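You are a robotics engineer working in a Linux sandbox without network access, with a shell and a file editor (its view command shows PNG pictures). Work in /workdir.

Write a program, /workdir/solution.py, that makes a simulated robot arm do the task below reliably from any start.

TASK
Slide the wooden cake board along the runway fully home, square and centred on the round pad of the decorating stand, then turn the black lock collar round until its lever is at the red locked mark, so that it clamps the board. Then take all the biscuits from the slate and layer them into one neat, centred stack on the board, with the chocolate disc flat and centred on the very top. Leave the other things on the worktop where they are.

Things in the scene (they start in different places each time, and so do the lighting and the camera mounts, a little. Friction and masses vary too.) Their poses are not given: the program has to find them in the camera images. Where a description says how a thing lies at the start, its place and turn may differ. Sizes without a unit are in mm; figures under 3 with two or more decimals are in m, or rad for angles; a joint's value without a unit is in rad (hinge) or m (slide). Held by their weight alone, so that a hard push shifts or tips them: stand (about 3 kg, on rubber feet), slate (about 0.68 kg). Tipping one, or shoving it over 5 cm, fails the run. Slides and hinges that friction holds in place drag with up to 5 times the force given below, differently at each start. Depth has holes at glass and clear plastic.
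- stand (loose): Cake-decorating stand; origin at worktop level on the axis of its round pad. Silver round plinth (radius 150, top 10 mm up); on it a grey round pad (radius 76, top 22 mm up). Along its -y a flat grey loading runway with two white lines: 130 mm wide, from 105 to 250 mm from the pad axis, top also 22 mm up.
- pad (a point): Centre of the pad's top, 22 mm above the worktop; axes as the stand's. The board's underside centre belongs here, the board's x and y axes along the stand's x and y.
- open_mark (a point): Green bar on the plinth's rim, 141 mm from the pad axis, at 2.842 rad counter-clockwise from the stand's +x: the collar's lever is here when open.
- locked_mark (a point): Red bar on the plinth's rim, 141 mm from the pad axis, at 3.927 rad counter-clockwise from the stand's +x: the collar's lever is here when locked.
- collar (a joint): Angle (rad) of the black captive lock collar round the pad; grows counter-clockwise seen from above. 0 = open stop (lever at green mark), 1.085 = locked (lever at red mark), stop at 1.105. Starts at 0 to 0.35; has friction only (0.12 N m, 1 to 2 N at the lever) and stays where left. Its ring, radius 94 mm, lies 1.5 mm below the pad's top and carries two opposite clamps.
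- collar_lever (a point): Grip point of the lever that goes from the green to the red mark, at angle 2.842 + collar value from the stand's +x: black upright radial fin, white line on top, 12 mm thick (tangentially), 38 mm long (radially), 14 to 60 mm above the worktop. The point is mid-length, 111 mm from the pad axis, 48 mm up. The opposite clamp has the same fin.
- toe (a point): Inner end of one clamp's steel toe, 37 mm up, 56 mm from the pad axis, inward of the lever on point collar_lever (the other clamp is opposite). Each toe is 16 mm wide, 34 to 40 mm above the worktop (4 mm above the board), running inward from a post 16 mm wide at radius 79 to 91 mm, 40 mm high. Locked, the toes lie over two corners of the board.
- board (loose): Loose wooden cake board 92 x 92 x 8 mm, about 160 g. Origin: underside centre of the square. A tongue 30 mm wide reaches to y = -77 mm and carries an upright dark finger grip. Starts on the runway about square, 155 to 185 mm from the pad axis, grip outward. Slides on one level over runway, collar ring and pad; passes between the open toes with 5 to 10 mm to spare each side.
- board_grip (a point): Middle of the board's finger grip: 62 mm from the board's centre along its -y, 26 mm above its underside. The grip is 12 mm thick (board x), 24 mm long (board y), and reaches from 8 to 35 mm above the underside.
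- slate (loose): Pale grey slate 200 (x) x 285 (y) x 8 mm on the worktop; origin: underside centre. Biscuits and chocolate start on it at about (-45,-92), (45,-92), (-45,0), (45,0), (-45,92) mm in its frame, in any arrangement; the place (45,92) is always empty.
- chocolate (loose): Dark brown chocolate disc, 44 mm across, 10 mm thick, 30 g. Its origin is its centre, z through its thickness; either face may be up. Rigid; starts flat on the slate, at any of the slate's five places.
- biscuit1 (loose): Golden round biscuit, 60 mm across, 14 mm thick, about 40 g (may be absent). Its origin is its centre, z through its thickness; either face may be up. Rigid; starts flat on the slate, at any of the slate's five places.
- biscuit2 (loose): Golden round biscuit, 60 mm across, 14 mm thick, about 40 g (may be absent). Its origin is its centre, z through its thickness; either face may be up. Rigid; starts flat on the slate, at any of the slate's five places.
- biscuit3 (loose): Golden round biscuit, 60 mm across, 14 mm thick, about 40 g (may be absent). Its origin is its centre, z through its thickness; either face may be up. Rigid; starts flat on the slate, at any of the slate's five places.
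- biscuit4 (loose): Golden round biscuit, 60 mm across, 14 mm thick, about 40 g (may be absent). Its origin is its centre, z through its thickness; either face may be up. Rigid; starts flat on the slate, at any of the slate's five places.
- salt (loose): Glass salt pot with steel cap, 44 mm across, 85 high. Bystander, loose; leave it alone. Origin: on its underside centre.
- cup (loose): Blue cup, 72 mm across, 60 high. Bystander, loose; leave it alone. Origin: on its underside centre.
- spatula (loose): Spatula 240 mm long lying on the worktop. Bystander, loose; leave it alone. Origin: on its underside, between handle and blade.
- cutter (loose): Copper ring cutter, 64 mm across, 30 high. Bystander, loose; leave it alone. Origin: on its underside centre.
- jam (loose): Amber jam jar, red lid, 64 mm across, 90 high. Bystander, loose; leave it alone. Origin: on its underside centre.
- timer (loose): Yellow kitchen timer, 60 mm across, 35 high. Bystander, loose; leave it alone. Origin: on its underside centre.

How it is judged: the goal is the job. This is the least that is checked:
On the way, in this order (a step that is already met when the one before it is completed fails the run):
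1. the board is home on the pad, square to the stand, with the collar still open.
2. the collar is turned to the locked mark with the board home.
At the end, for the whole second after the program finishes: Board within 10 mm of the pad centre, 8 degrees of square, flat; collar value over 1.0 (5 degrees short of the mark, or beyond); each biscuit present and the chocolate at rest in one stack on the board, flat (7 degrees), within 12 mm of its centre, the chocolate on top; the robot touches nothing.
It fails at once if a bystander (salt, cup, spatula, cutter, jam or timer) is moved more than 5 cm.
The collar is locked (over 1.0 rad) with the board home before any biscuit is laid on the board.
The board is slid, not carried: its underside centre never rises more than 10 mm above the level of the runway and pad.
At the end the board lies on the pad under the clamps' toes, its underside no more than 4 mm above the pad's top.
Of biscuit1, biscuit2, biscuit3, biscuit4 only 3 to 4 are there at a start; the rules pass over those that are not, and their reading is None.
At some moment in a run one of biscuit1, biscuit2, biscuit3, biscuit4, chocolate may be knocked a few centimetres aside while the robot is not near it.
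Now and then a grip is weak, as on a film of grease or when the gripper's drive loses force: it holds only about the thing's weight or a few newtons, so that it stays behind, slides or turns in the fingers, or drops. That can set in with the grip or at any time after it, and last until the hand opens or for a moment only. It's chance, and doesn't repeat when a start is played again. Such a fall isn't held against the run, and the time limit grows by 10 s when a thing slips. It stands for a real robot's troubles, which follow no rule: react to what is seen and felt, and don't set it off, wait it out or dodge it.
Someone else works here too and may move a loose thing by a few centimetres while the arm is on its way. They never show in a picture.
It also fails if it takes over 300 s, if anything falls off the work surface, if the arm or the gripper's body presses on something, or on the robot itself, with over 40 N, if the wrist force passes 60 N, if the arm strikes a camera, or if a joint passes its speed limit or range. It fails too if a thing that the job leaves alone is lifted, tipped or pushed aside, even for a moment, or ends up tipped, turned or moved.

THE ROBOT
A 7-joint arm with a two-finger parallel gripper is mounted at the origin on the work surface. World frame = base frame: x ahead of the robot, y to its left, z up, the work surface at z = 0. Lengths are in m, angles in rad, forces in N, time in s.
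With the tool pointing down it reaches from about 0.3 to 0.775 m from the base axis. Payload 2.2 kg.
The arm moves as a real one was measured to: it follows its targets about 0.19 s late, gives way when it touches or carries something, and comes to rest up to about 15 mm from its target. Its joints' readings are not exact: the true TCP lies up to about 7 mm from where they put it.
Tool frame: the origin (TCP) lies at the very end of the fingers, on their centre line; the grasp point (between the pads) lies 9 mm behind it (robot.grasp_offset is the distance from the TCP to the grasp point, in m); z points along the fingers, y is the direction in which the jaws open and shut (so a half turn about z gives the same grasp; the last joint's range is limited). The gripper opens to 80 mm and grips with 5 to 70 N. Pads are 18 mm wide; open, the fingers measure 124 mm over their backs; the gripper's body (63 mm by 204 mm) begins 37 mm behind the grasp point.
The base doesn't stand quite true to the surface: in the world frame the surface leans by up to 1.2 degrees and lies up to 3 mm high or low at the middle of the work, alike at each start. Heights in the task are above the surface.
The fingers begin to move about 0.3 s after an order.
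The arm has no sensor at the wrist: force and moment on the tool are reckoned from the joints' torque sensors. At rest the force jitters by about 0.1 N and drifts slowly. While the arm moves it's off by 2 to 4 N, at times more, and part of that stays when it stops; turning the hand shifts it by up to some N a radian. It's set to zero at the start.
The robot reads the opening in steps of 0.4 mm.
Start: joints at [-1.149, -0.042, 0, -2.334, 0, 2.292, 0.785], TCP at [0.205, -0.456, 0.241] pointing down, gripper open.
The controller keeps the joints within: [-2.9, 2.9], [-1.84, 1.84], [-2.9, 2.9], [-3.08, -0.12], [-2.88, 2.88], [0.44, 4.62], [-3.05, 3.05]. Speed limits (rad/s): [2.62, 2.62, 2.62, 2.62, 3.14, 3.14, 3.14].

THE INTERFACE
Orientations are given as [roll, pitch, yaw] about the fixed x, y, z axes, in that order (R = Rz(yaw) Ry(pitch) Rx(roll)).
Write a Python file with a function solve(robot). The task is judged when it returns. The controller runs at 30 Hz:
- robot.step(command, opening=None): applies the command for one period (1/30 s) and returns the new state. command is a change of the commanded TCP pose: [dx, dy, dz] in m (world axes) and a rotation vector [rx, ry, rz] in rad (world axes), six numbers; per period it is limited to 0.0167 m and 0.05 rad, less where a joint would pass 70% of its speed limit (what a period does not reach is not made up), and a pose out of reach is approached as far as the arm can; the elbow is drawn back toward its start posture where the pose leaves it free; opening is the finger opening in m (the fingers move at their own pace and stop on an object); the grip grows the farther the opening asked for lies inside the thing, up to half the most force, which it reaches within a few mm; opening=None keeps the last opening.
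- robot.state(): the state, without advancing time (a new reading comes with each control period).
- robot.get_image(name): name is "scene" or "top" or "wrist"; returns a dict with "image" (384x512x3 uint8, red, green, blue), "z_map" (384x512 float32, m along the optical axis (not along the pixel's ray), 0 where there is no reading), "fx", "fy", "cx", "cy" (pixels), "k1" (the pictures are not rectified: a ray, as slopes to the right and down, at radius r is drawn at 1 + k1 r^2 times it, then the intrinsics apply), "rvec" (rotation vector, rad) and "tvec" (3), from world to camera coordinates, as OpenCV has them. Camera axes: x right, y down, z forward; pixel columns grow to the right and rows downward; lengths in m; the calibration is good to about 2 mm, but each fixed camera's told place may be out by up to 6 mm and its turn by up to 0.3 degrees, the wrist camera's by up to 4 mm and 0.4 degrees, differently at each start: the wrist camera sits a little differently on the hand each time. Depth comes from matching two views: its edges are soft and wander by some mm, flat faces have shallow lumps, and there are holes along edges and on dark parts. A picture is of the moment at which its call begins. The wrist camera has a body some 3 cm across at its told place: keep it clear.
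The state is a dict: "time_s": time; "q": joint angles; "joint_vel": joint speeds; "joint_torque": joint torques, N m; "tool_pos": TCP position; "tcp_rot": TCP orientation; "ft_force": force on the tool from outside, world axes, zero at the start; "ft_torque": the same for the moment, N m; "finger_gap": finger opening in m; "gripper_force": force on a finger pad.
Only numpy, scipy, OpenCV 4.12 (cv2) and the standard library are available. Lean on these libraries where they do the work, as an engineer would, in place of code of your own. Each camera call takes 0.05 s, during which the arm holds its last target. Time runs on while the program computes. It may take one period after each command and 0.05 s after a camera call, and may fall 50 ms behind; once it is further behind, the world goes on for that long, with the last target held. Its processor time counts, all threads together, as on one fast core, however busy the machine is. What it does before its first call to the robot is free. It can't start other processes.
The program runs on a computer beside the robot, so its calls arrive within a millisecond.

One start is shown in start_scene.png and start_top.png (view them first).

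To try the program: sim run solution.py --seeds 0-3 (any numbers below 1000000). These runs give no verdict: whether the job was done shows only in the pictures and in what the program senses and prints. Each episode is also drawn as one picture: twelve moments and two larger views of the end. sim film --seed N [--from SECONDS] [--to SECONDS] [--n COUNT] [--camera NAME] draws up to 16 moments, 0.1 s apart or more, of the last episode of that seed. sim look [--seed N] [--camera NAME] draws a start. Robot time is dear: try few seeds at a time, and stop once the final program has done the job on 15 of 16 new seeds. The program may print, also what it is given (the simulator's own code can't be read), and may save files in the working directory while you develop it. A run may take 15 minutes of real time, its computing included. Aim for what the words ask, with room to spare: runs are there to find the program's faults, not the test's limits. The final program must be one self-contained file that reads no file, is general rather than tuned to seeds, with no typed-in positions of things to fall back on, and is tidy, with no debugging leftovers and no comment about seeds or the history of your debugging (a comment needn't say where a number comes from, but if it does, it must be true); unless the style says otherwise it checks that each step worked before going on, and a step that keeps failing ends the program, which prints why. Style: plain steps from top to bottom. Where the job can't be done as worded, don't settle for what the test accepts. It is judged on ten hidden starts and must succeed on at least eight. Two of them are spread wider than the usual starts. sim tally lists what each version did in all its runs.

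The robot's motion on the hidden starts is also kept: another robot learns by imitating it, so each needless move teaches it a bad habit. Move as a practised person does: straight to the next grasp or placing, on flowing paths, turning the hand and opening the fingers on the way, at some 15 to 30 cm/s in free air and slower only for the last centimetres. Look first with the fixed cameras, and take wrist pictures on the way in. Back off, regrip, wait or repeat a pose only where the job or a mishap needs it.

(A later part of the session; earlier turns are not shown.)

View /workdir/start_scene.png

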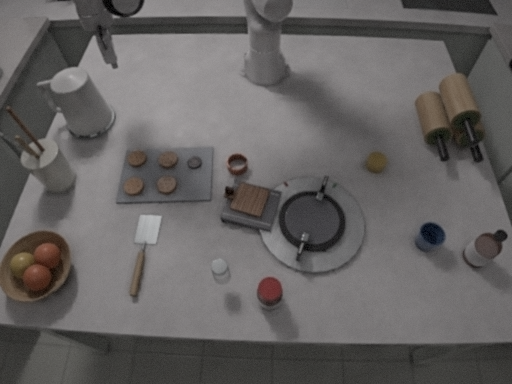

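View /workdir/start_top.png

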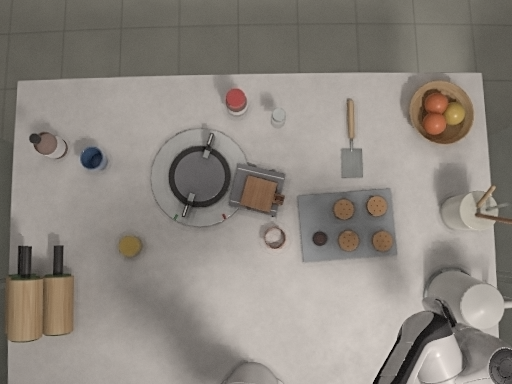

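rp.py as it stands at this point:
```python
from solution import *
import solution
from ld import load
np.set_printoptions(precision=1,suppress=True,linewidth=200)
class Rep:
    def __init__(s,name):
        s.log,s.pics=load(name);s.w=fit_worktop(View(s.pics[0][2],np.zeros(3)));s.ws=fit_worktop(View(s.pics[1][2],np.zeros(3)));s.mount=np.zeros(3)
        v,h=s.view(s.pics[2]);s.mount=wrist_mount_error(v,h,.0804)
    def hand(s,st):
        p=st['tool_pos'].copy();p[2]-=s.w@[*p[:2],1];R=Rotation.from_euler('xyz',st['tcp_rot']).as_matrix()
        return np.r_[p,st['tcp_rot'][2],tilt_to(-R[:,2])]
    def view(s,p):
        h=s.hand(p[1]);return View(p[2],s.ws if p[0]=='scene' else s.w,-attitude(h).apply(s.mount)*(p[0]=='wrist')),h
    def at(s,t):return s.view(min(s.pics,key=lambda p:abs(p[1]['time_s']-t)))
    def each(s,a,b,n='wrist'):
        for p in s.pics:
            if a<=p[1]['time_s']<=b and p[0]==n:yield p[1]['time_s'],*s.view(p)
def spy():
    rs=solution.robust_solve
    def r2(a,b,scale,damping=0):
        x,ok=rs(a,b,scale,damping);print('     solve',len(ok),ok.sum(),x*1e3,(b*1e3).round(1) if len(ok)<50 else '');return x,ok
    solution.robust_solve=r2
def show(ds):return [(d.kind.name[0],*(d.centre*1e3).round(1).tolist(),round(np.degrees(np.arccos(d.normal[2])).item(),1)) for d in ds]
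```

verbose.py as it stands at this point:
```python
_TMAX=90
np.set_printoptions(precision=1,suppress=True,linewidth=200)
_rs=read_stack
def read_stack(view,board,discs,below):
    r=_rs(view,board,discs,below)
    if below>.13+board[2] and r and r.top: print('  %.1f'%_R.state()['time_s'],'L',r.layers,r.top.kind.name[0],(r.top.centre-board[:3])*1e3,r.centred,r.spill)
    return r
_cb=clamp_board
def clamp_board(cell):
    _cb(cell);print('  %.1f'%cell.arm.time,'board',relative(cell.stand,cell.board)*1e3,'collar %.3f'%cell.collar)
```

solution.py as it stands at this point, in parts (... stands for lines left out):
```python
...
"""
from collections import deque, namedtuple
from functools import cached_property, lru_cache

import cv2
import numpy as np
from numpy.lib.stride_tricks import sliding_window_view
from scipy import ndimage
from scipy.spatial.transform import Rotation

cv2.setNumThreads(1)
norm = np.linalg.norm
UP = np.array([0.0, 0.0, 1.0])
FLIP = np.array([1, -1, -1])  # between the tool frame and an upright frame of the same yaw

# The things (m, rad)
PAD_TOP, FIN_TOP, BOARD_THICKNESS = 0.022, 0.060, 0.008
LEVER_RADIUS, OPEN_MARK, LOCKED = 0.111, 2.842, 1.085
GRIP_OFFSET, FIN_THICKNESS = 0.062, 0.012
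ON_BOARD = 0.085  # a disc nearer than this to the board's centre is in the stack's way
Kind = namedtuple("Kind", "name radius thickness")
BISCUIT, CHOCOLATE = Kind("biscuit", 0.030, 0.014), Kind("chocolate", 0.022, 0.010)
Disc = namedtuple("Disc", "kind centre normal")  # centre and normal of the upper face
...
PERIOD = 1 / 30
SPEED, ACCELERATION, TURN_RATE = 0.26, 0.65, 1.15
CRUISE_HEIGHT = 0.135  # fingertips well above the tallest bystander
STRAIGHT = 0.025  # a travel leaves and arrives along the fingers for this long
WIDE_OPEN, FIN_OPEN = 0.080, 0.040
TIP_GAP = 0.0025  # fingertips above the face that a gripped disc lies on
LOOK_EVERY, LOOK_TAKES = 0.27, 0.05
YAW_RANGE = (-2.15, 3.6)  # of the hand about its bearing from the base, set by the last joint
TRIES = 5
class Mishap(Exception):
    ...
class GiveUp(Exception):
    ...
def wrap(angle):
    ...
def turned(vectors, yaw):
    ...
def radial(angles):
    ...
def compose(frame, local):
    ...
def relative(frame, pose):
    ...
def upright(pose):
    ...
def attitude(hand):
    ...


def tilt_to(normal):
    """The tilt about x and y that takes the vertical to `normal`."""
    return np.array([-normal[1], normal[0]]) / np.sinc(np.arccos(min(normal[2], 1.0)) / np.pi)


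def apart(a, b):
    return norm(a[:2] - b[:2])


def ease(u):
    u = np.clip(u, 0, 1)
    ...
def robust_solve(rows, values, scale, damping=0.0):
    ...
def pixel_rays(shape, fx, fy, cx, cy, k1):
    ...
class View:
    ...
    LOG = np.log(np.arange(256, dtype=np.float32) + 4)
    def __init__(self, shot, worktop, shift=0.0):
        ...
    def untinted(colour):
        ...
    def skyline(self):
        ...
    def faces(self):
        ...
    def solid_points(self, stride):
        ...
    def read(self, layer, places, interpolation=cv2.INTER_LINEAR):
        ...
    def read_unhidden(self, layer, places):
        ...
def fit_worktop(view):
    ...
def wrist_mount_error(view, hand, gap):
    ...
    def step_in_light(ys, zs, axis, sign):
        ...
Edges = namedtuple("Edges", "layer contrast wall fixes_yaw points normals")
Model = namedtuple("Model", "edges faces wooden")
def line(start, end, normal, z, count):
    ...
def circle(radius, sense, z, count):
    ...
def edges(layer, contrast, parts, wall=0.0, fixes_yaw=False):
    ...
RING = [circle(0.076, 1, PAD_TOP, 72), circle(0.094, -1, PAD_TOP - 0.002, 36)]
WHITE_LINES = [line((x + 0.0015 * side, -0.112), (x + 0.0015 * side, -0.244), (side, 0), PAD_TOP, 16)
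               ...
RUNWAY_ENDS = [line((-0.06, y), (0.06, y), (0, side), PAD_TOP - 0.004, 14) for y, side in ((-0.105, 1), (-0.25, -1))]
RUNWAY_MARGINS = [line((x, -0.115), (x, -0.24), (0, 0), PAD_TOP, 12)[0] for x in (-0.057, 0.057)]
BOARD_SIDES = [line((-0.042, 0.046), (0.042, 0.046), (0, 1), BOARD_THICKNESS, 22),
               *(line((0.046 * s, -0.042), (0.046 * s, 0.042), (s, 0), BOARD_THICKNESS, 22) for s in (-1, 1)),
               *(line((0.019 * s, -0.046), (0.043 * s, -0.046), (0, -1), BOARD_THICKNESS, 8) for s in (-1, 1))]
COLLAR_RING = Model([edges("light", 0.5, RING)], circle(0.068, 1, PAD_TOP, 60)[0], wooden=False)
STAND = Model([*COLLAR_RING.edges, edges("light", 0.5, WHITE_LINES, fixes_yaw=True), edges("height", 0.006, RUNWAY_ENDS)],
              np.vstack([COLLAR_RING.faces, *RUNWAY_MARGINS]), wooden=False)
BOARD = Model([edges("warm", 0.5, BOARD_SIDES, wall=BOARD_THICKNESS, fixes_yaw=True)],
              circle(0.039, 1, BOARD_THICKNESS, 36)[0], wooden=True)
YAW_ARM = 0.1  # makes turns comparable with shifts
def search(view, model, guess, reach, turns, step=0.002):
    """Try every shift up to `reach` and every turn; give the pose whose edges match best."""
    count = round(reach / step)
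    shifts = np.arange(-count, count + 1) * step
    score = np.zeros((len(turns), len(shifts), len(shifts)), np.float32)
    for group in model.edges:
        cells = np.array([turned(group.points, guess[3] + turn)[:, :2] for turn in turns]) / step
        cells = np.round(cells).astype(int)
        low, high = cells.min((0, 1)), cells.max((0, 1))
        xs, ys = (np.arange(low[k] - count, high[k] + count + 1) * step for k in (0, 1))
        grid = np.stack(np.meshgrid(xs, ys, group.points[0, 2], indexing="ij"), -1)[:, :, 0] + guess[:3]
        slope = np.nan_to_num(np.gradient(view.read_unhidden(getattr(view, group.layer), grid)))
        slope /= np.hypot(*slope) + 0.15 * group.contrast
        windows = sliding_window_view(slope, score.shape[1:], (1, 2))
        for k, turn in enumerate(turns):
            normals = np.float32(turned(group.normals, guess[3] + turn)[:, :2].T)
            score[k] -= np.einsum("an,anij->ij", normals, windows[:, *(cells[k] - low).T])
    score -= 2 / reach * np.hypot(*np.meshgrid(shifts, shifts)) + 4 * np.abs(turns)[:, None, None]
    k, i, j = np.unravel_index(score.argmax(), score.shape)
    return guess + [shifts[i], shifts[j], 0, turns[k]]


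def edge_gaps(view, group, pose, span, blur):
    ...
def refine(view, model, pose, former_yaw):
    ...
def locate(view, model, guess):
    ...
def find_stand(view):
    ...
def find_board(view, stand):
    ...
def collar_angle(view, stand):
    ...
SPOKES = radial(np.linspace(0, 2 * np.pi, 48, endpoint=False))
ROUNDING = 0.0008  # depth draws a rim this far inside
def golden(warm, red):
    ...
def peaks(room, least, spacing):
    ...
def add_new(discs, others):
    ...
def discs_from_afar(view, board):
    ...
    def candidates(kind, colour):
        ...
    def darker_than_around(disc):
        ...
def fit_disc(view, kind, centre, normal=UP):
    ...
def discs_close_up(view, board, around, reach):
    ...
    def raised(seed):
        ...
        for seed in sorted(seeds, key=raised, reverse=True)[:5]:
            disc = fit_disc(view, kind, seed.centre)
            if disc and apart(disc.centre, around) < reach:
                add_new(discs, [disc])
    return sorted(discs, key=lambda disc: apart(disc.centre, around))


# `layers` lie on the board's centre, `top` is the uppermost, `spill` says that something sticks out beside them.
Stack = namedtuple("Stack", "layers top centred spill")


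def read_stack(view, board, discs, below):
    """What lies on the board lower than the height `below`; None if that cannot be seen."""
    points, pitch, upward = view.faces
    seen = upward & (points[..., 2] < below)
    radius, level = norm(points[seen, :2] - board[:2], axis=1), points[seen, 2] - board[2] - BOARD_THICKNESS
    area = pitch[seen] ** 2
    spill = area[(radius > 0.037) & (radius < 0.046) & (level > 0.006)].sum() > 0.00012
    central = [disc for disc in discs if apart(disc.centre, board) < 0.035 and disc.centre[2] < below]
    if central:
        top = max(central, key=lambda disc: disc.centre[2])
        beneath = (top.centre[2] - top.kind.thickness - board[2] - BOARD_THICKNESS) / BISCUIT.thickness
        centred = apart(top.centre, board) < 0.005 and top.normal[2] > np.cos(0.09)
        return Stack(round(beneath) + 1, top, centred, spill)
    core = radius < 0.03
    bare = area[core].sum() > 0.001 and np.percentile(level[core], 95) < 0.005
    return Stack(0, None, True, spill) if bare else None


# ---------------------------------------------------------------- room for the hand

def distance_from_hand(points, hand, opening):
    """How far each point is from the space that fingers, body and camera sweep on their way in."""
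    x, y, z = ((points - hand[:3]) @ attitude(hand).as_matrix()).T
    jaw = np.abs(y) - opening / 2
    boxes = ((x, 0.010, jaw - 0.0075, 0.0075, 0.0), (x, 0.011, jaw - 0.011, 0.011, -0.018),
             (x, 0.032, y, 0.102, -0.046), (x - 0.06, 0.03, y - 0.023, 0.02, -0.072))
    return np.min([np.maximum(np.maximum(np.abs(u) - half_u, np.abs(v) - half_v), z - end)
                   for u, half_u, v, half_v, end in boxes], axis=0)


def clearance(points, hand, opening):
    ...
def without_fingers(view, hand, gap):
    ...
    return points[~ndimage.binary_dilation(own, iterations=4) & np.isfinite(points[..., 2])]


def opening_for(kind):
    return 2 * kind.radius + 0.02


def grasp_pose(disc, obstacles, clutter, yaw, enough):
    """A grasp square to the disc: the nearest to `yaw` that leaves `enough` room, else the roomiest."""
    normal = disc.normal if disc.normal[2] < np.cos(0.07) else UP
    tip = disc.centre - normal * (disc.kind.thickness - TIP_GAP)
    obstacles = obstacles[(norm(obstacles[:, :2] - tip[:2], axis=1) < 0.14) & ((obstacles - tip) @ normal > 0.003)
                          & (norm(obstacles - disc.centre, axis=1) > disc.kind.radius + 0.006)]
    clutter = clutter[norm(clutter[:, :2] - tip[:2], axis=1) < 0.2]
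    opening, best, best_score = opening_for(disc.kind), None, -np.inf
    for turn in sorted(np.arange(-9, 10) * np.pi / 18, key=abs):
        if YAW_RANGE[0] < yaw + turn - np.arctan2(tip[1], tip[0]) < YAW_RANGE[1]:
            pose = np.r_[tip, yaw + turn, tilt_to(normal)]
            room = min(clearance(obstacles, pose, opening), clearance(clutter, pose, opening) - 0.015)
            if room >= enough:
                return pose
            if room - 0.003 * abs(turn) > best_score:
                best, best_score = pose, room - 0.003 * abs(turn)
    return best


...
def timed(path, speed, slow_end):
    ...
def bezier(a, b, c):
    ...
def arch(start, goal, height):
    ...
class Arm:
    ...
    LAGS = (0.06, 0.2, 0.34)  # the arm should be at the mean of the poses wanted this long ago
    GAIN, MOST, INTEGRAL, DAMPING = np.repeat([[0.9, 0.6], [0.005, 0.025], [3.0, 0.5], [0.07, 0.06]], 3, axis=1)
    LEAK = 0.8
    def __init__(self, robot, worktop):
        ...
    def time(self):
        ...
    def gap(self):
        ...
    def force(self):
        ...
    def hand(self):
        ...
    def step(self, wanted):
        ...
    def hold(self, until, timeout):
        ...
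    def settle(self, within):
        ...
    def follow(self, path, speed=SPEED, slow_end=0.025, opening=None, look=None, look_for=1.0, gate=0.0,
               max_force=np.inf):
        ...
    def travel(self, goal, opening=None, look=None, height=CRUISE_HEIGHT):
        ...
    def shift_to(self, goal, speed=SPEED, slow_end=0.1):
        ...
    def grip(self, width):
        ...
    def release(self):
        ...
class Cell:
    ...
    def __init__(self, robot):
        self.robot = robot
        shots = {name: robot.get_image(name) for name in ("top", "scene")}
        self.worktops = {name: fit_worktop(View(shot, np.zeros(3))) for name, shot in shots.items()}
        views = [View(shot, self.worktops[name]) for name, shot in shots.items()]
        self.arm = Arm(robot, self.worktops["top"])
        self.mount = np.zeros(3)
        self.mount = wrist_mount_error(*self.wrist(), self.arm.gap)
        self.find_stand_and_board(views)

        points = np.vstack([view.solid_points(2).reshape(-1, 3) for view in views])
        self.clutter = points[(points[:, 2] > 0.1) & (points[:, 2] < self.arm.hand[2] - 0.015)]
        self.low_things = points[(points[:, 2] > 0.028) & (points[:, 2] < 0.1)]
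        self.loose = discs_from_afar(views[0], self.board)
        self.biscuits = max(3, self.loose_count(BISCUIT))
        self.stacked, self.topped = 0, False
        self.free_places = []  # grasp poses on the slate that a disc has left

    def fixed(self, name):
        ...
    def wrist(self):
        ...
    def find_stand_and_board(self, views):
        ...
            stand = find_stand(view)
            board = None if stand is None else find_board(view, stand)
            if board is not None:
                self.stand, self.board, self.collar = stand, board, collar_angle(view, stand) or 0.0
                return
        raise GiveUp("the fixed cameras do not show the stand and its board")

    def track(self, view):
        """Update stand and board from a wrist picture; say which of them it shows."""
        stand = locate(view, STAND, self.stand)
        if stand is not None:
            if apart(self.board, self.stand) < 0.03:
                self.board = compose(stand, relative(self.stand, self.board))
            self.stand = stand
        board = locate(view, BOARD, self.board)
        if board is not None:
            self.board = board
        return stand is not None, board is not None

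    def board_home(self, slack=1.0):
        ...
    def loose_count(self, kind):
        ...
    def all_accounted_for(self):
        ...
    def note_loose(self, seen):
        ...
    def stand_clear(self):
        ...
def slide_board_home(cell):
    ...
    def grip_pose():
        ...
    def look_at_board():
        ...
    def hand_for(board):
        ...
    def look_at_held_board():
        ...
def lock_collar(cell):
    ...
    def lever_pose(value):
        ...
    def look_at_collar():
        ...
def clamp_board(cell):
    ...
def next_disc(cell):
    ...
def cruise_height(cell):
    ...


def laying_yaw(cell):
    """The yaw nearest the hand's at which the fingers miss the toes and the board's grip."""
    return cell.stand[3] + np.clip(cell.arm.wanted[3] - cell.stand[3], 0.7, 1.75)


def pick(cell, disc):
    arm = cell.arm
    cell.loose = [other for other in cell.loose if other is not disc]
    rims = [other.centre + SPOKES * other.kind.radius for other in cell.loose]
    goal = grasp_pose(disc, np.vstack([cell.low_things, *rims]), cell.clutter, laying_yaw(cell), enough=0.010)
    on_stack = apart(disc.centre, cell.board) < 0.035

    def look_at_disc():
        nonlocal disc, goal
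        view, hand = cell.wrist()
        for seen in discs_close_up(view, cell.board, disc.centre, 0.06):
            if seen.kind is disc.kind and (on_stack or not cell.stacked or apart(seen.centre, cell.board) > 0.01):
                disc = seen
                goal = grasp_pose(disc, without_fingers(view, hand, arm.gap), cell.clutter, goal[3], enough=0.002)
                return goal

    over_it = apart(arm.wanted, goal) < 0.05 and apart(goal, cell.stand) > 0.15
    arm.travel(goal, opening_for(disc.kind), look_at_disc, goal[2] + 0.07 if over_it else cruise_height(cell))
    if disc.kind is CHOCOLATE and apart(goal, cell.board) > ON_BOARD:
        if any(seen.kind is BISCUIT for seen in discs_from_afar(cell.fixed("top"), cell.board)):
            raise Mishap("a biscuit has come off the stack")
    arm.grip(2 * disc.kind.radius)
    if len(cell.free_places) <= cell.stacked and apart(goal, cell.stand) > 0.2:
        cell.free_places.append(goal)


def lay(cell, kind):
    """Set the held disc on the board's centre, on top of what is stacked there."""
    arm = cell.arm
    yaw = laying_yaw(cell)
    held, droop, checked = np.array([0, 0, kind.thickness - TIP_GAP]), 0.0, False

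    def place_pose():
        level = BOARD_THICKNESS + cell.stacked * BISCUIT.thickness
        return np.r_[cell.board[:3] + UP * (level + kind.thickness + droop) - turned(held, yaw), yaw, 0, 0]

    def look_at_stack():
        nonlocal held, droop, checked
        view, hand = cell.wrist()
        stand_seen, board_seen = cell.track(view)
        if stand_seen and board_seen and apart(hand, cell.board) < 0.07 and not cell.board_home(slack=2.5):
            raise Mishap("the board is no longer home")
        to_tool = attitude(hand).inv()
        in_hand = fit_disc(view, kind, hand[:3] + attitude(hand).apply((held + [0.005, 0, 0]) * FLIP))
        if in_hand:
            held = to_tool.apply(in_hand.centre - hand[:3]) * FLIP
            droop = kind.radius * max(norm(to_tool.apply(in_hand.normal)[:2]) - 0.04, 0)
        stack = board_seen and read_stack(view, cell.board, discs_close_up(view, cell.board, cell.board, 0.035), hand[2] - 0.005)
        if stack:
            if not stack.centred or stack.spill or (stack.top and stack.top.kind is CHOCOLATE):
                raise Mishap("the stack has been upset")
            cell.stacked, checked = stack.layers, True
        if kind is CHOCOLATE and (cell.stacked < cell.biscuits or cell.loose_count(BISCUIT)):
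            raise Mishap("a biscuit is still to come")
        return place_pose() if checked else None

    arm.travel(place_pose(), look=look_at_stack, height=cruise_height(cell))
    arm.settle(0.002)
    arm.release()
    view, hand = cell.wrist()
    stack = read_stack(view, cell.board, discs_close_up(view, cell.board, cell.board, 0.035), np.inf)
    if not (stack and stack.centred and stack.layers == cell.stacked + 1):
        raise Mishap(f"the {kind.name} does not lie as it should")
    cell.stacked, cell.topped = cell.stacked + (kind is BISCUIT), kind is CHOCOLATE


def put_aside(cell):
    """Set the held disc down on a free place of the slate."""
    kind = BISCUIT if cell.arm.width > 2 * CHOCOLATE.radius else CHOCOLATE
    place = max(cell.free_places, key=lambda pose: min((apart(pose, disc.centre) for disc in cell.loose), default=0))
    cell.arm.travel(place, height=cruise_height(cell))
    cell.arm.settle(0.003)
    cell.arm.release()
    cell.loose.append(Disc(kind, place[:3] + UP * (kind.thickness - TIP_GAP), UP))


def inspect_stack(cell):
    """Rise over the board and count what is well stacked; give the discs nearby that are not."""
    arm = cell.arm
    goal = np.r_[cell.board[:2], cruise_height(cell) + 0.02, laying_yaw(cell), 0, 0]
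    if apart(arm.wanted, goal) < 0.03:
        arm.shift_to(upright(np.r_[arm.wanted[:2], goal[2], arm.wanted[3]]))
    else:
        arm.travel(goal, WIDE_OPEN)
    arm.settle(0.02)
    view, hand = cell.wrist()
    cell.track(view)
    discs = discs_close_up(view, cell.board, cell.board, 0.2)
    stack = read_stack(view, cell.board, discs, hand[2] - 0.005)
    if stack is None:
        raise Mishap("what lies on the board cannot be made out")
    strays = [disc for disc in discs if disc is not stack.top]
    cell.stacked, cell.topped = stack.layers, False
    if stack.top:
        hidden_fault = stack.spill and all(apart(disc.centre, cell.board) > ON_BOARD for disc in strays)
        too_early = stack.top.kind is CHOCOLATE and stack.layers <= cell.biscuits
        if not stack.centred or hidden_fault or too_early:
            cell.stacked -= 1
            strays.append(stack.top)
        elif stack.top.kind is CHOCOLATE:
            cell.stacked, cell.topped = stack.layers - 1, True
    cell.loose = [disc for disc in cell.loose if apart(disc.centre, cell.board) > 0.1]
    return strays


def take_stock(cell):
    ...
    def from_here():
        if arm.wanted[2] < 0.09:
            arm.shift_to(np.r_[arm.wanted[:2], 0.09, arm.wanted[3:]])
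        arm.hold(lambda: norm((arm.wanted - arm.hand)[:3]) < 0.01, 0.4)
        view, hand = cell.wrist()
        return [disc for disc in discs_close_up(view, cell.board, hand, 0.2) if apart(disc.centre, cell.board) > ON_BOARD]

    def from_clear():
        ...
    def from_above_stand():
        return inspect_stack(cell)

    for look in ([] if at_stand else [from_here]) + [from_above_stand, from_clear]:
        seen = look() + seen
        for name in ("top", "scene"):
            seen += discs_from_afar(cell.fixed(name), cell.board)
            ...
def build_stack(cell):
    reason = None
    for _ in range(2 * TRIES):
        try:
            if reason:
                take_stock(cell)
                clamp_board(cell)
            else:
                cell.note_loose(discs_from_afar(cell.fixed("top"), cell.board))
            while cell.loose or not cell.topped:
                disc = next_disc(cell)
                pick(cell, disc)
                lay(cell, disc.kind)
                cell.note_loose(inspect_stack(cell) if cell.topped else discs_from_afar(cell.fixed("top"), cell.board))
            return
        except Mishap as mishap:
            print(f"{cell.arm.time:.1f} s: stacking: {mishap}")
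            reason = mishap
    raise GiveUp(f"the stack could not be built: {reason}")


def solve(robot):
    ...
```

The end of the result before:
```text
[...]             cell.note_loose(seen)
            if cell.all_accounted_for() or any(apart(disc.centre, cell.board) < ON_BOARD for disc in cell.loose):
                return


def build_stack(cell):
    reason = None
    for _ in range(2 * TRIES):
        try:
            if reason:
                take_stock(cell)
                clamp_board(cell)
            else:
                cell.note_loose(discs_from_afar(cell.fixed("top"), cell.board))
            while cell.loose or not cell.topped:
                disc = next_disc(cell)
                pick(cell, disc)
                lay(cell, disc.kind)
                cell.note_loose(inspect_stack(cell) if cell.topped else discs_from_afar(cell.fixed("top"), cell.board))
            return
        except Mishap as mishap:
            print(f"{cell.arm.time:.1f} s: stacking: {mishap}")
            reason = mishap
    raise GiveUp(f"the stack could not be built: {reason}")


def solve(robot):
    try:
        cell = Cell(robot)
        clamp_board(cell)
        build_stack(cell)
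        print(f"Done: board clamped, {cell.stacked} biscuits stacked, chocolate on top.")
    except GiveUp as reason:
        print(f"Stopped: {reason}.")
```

```bash
cd /workdir; python3 - <<'E'
def rep(a,b):
    global s
    assert a in s,a
    s=s.replace(a,b)
s=open('part1.py').read()
rep("from scipy import ndimage\n","from scipy import ndimage\nfrom scipy.optimize import least_squares\n")
rep("TIP_GAP = ","MOST_TILT = 0.6  # of the hand, for a disc that does not lie flat\nTIP_GAP = ")
rep('''def apart(a, b):''','''def slope(normal):
    return np.arccos(min(normal[2], 1.0))


def apart(a, b):''')
rep("np.sinc(np.arccos(min(normal[2], 1.0)) / np.pi)","np.sinc(slope(normal) / np.pi)")
a=s.index("        slope = np.nan_to_num");b=s.index("        for k, turn in enumerate(turns):")
s=s[:a]+s[a:b].replace("slope","rise")+s[b:]
a=s.index("# `layers` lie")
s=s[:a]+'''def fit_cylinder(points, kind, eye):
    """The disc, at any slope, whose surface holds nearly all the points; else None."""
    def outside(pose):
        normal = Rotation.from_rotvec([*pose[3:], 0]).apply(UP)
        along = (points - pose[:3]) @ normal
        across = norm(points - pose[:3] - along[:, None] * normal, axis=1)
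        return np.maximum(np.abs(along) - kind.thickness / 2, across - kind.radius)

    middle = points.mean(0)
    behind = middle + 0.012 * (middle - eye) / norm(middle - eye)
    best = min((least_squares(outside, np.r_[behind, 1.1 * way[:2]], loss="soft_l1", f_scale=0.001, max_nfev=25,
                              x_scale=[1, 1, 1, 30, 30]) for way in SPOKES[::8]), key=lambda fit: fit.cost)
    normal = Rotation.from_rotvec([*best.x[3:], 0]).apply(UP)
    normal *= np.sign(normal[2])
    fits = (np.abs(best.fun) < 0.002).mean() > 0.8
    return Disc(kind, best.x[:3] + normal * kind.thickness / 2, normal) if fits else None


def leaning_discs(view, board, known, below):
    """Discs too steep to show their face, from the coloured points that nothing known accounts for."""
    points, warm, red = view.solid_points(3), view.warm[::3, ::3], cv2.blur(view.red, (5, 5))[::3, ::3]
    x, y, z = np.moveaxis(np.abs(turned(points - board[:3], -board[3]) + [0, GRIP_OFFSET, 0]), 2, 0)
    board_parts = ((z < 0.011) & (norm(points[..., :2] - board[:2], axis=2) < 0.08)) | ((x < 0.009) & (y < 0.015))
    left = (red > 0.05) & (points[..., 2] > 0.012) & (points[..., 2] < below) & ~board_parts
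    for disc in known:
        left &= (norm(points[..., :2] - disc.centre[:2], axis=2) > disc.kind.radius + 0.004) | (
            (points - disc.centre) @ disc.normal > 0.004)
    labels, count = ndimage.label(left)
    discs = []
    for label in 1 + np.flatnonzero(np.bincount(labels.ravel())[1:] > 80):
        blob = labels == label
        kind = BISCUIT if golden(warm[blob].mean(), red[blob].mean()) else CHOCOLATE
        size = np.ptp(points[blob], axis=0)
        if size[2] > 0.01 and 1.2 * kind.radius < norm(size) < 4 * kind.radius:
            disc = fit_cylinder(points[blob][::1 + blob.sum() // 200].astype(float), kind, view.eye)
            if disc and slope(disc.normal) > 0.4:
                add_new(discs, [disc])
    return discs


'''+s[a:]
rep("    labels, count = ndimage.label(left)","    labels = ndimage.label(left)[0]")
rep('''# `layers` lie on the board's centre, `top` is the uppermost, `spill` says that something sticks out beside them.
Stack = namedtuple("Stack", "layers top centred spill")''','''class Stack(namedtuple("Stack", "layers top offset spill")):
    """`layers` discs, the `top` one `offset` from the board's centre; `spill` if something sticks out beside them."""

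    def centred(self, within=0.005):
        return not self.top or (self.offset < within and slope(self.top.normal) < 0.1)''')
rep('''        centred = apart(top.centre, board) < 0.005 and top.normal[2] > np.cos(0.09)
        return Stack(round(beneath) + 1, top, centred, spill)''','''        return Stack(round(beneath) + 1, top, apart(top.centre, board), spill)''')
rep("Stack(0, None, True, spill)","Stack(0, None, 0.0, spill)")
a=s.index("def grasp_pose")
s=s[:a]+'''def grasp_pose(disc, obstacles, clutter, yaw, keep=0.011):
    """A grasp across the disc: at `yaw` if that leaves `keep` room, else the nearest roomy one."""
    if slope(disc.normal) > MOST_TILT:  # only its level diameter can be gripped
        downhill = np.arctan2(disc.normal[1], disc.normal[0])
        axis = np.sin(MOST_TILT) * radial(downhill) + np.cos(MOST_TILT) * UP
        turns = wrap(downhill - yaw + np.array([0, np.pi]))
    else:
        axis, turns = disc.normal if slope(disc.normal) > 0.07 else UP, np.arange(-9, 10) * np.pi / 18
    tip = disc.centre - disc.normal * disc.kind.thickness / 2 - axis * (disc.kind.thickness / 2 - TIP_GAP)
    offsets = obstacles - disc.centre
    itself = norm(offsets - np.clip(offsets @ disc.normal, -0.016, 0.016)[:, None] * disc.normal, axis=1)
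    obstacles = obstacles[(norm(offsets[:, :2], axis=1) < 0.14) & ((obstacles - tip) @ axis > 0.003)
                          & (itself > disc.kind.radius + 0.006)]
    clutter = clutter[norm(clutter[:, :2] - tip[:2], axis=1) < 0.2]
    opening, best, best_score = opening_for(disc.kind), None, -np.inf
    for turn in sorted(turns, key=abs):
        if YAW_RANGE[0] < yaw + turn - np.arctan2(tip[1], tip[0]) < YAW_RANGE[1]:
            pose = np.r_[tip, yaw + turn, tilt_to(axis)]
            room = min(clearance(obstacles, pose, opening), clearance(clutter, pose, opening) - 0.015)
            if room >= (0.011 if turn else keep):
                return pose
            if room - 0.003 * abs(turn) > best_score:
                best, best_score = pose, room - 0.003 * abs(turn)
    return best
'''
open('part1.py','w').write(s)

s=open('part3.py').read()
a=s.index("        self.low_things = points");b=s.index("        self.biscuits = max")
s=s[:a]+'''        self.low_things = low_things(views[0])
        self.loose = discs_from_afar(views[0], self.board)
'''+s[b:]
rep('''        self.free_places = []  # grasp poses on the slate that a disc has left
''','''        self.free_places = []  # points on the slate that a disc has left
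''')
rep('''    def track(self, view):''','''    def discs_seen_by(self, camera):
        view = self.fixed(camera)
        if camera == "top":
            self.low_things = low_things(view)
        return discs_from_afar(view, self.board)

    def track(self, view):''')
s=s.replace('discs_from_afar(cell.fixed("top"), cell.board)','cell.discs_seen_by("top")').replace('discs_from_afar(cell.fixed(name), cell.board)','cell.discs_seen_by(name)')
a=s.index("def pick(cell");b=s.index("def lay(cell")
s=s[:a]+'''def planned_grasp(cell, disc):
    rims = [other.centre + SPOKES * other.kind.radius for other in cell.loose]
    return grasp_pose(disc, np.vstack([cell.low_things, *rims]), cell.clutter, laying_yaw(cell))


def pick(cell, disc):
    """Grip a disc; give the angle at which it then sits in the fingers."""
    arm = cell.arm
    cell.loose = [other for other in cell.loose if other is not disc]
    goal = planned_grasp(cell, disc)
    on_stack = apart(disc.centre, cell.board) < 0.035

    def look_at_disc():
        nonlocal disc, goal
        view, hand = cell.wrist()
        for seen in discs_close_up(view, cell.board, disc.centre, 0.06):
            if seen.kind is disc.kind and (on_stack or not cell.stacked or apart(seen.centre, cell.board) > 0.01):
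                disc = seen
                goal = grasp_pose(disc, without_fingers(view, hand, arm.gap), cell.clutter, goal[3], keep=0.005)
                return goal
        return None

    over_it = apart(arm.wanted, goal) < 0.05 and apart(goal, cell.stand) > 0.15
    arm.travel(goal, opening_for(disc.kind), look_at_disc if slope(disc.normal) < MOST_TILT else None,
               goal[2] + 0.07 if over_it else cruise_height(cell))
    if disc.kind is CHOCOLATE and apart(goal, cell.board) > ON_BOARD:
        if any(seen.kind is BISCUIT for seen in cell.discs_seen_by("top")):
            raise Mishap("a biscuit has come off the stack")
    arm.grip(2 * disc.kind.radius)
    if len(cell.free_places) <= cell.stacked and apart(goal, cell.stand) > 0.3:
        cell.free_places.append(goal[:3] - UP * TIP_GAP)
    return max(slope(disc.normal) - MOST_TILT, 0.0)


'''+s[b:]
rep("if not stack.centred or stack.spill or (stack.top and","if not stack.centred(within=0.008) or stack.spill or (stack.top and")
rep("stack and stack.centred and","stack and stack.centred() and")
rep("if not stack.centred or hidden","if not stack.centred() or hidden")
a=s.index("def put_aside");b=s.index("def inspect_stack")
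s=s[:a]+'''def put_aside(cell, askew=0.0):
    """Set the held disc down on the empty runway or the slate; one held askew falls flat there."""
    arm = cell.arm
    kind = BISCUIT if arm.width > 2 * CHOCOLATE.radius else CHOCOLATE
    others = cell.discs_seen_by("top") + cell.loose
    places = [cell.stand[:3] + turned([0, -0.195, PAD_TOP], cell.stand[3]), *cell.free_places]
    place = max(places, key=lambda point: min([0.08] + [apart(point, other.centre) for other in others]))
    disc = Disc(kind, place + UP * kind.thickness, UP)
    goal = planned_grasp(cell, disc)
    goal[2] += kind.radius * np.sin(askew)
    arm.travel(goal, height=cruise_height(cell))
    arm.settle(0.003)
    arm.release()
    cell.loose.append(disc)


'''+s[b:]
rep('''    stack = read_stack(view, cell.board, discs, hand[2] - 0.005)
    if stack is None:
        raise Mishap("what lies on the board cannot be made out")
    strays = [disc for disc in discs if disc is not stack.top]
''','''    discs += leaning_discs(view, cell.board, discs, hand[2] - 0.005)
    stack = read_stack(view, cell.board, discs, hand[2] - 0.005)
    cell.loose = [disc for disc in cell.loose if apart(disc.centre, cell.board) > 0.1]
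    if stack is None:
        if all(apart(disc.centre, cell.board) > ON_BOARD for disc in discs):
            raise Mishap("what lies on the board cannot be made out")
        return discs
    strays = [disc for disc in discs if disc is not stack.top]
''')
rep('''    cell.loose = [disc for disc in cell.loose if apart(disc.centre, cell.board) > 0.1]
    return strays''','''    return strays''')
rep('''        return [disc for disc in discs_close_up(view, cell.board, hand, 0.2) if apart(disc.centre, cell.board) > ON_BOARD]''','''        discs = discs_close_up(view, cell.board, hand, 0.2)
        discs += leaning_discs(view, cell.board, discs, hand[2] - 0.005)
        return [disc for disc in discs if apart(disc.centre, cell.board) > ON_BOARD]''')
rep('''                pick(cell, disc)
                lay(cell, disc.kind)
''','''                askew = pick(cell, disc)
                if askew > 0.2:
                    put_aside(cell, askew)
                    continue
                lay(cell, disc.kind)
''')
open('part3.py','w').write(s)
s=open('part1.py').read()
rep('''def distance_from_hand''','''def low_things(view):
    """Points of the low things round the work. Depth flattens the thin cutter, so its colour stands in."""
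    points = view.solid_points(2)
    points[..., 2] = np.where(view.warm[::2, ::2] > 0.25, np.maximum(points[..., 2], 0.03), points[..., 2])
    return points[(points[..., 2] > 0.028) & (points[..., 2] < 0.1)]


def distance_from_hand''')
open('part1.py','w').write(s)
s=open('verbose.py').read();rep("r.centred,","r.centred(),");open('verbose.py','w').write(s)
s=open('drop.py').read();rep("r.centred,","r.centred(),");open('drop.py','w').write(s)
E
cat part1.py part2.py part3.py > solution.py; cat > t12.py <<'E'
from rp import *
import time
for n in('1518295445','1572122492','1548054190','1555013711'):
    r=Rep(n);v,h=r.at(0);s=find_stand(v);b=np.r_[s[:2],.022,s[3]];k=0
    for t,v,h in r.each(14.5,70):
        b2=locate(v,BOARD,b);b=b if b2 is None else b2
        if h[2]<.085:continue
        ds=discs_close_up(v,b,h,.2);t0=time.process_time();L=leaning_discs(v,b,ds,h[2]-.005);k+=1
        if L:print(n,'%.1f'%t,'%.2f'%(time.process_time()-t0),show(L),L[0].normal*100,show(ds))
    print(k)
E
OPENBLAS_NUM_THREADS=1 python3 t12.py
```

```text
1518295445 52.0 0.04 [('b', 574.4, 61.6, 50.4, 45.4)] [-45.7 -54.6  70.2] [('b', 619.5, 138.7, 60.1, 1.0)]
1518295445 52.2 0.04 [('b', 575.8, 62.7, 47.8, 54.0)] [-54.9 -59.5  58.7] [('b', 619.5, 138.2, 60.1, 1.3)]
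1518295445 52.5 0.04 [('b', 574.9, 61.4, 50.6, 45.6)] [-44.1 -56.2  70. ] [('b', 619.3, 138.3, 60.1, 1.0)]
1518295445 52.8 0.04 [('b', 574.0, 62.7, 50.1, 49.4)] [-52.  -55.4  65. ] [('b', 619.0, 139.7, 60.2, 1.4)]
1518295445 54.7 0.04 [('b', 575.5, 62.1, 49.3, 48.3)] [-46.6 -58.4  66.5] [('b', 619.5, 138.9, 60.3, 1.2)]
1518295445 54.8 0.03 [('b', 575.5, 62.2, 49.7, 48.9)] [-49.  -57.2  65.7] [('b', 619.8, 138.6, 60.4, 1.1)]
1518295445 55.1 0.04 [('b', 576.1, 63.0, 48.0, 53.5)] [-54.3 -59.3  59.5] [('b', 619.6, 138.7, 60.4, 1.1)]
1518295445 55.4 0.04 [('b', 574.5, 63.3, 48.9, 53.3)] [-52.7 -60.4  59.8] [('b', 619.3, 140.0, 60.2, 1.0)]
1518295445 57.3 0.04 [('b', 575.2, 63.0, 48.4, 54.6)] [-59.8 -55.5  57.9] [('b', 619.7, 138.8, 60.2, 1.2)]
1518295445 57.4 0.04 [('b', 575.4, 62.1, 49.7, 49.0)] [-48.9 -57.5  65.6] [('b', 619.6, 138.7, 60.4, 1.2)]
1518295445 57.7 0.04 [('b', 574.9, 63.1, 48.7, 53.9)] [-59.1 -55.1  58.9] [('b', 619.5, 138.9, 60.3, 1.2)]
1518295445 58.0 0.04 [('b', 574.9, 63.1, 48.7, 52.6)] [-50.9 -61.   60.7] [('b', 619.1, 139.7, 60.3, 1.0)]
1518295445 59.9 0.04 [('b', 575.5, 62.9, 48.8, 51.2)] [-51.3 -58.6  62.7] [('b', 619.5, 138.9, 60.3, 1.5)]
1518295445 60.0 0.04 [('b', 575.4, 61.7, 49.8, 48.3)] [-47.5 -57.7  66.5] [('b', 619.6, 139.0, 60.4, 1.2)]
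1518295445 60.3 0.04 [('b', 574.9, 62.3, 50.1, 46.3)] [-48.9 -53.2  69.1] [('b', 619.7, 138.7, 60.3, 1.0)]
1518295445 60.6 0.05 [('b', 574.8, 63.4, 48.6, 53.2)] [-52.7 -60.3  59.9] [('b', 619.3, 139.9, 60.3, 0.9)]
1518295445 62.5 0.03 [('b', 576.0, 64.4, 46.3, 62.4)] [-66.8 -58.2  46.4] [('b', 619.5, 138.9, 60.3, 1.5)]
1518295445 62.6 0.04 [('b', 575.6, 62.9, 47.8, 57.9)] [-56.2 -63.3  53.2] [('b', 619.6, 138.8, 60.4, 1.2)]
1518295445 62.9 0.04 [('b', 575.7, 62.9, 48.7, 51.0)] [-53.2 -56.6  63. ] [('b', 619.6, 139.0, 60.4, 1.2)]
1518295445 63.2 0.04 [('b', 574.7, 63.4, 48.9, 52.1)] [-51.1 -60.2  61.4] [('b', 619.3, 139.9, 60.3, 1.3)]
1518295445 65.1 0.04 [('b', 575.6, 62.6, 49.2, 49.2)] [-48.4 -58.3  65.3] [('b', 619.5, 138.7, 60.3, 1.2)]
1518295445 65.3 0.04 [('b', 575.3, 62.5, 49.6, 48.1)] [-49.9 -55.2  66.8] [('b', 619.6, 138.9, 60.5, 1.0)]
1518295445 65.5 0.04 [('b', 575.2, 62.2, 49.2, 50.8)] [-46.9 -61.7  63.2] [('b', 619.6, 138.9, 60.4, 1.0)]
1518295445 65.8 0.04 [('b', 574.5, 63.2, 49.0, 52.5)] [-55.7 -56.5  60.9] [('b', 619.2, 140.0, 60.3, 0.9)]
49
39
1548054190 14.7 0.09 [('c', 309.0, -176.2, 7.8, 81.5)] [-86.5 -48.   14.8] [('b', 458.5, -207.9, 24.2, 0.6)]
1548054190 26.6 0.04 [('c', 314.0, -190.5, 9.5, 86.6)] [-99.8  -3.    6. ] [('b', 395.1, -270.6, 25.1, 0.4)]
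1548054190 26.9 0.07 [('c', 310.4, -191.0, 10.0, 81.4)] [-96.2  23.   15. ] [('b', 394.1, -270.7, 24.1, 0.2)]
48
1555013711 32.1 0.04 [('b', 495.9, 239.5, 17.2, 81.8)] [-62.9  76.4  14.2] [('b', 599.1, 132.2, 23.5, 13.7)]
40
```

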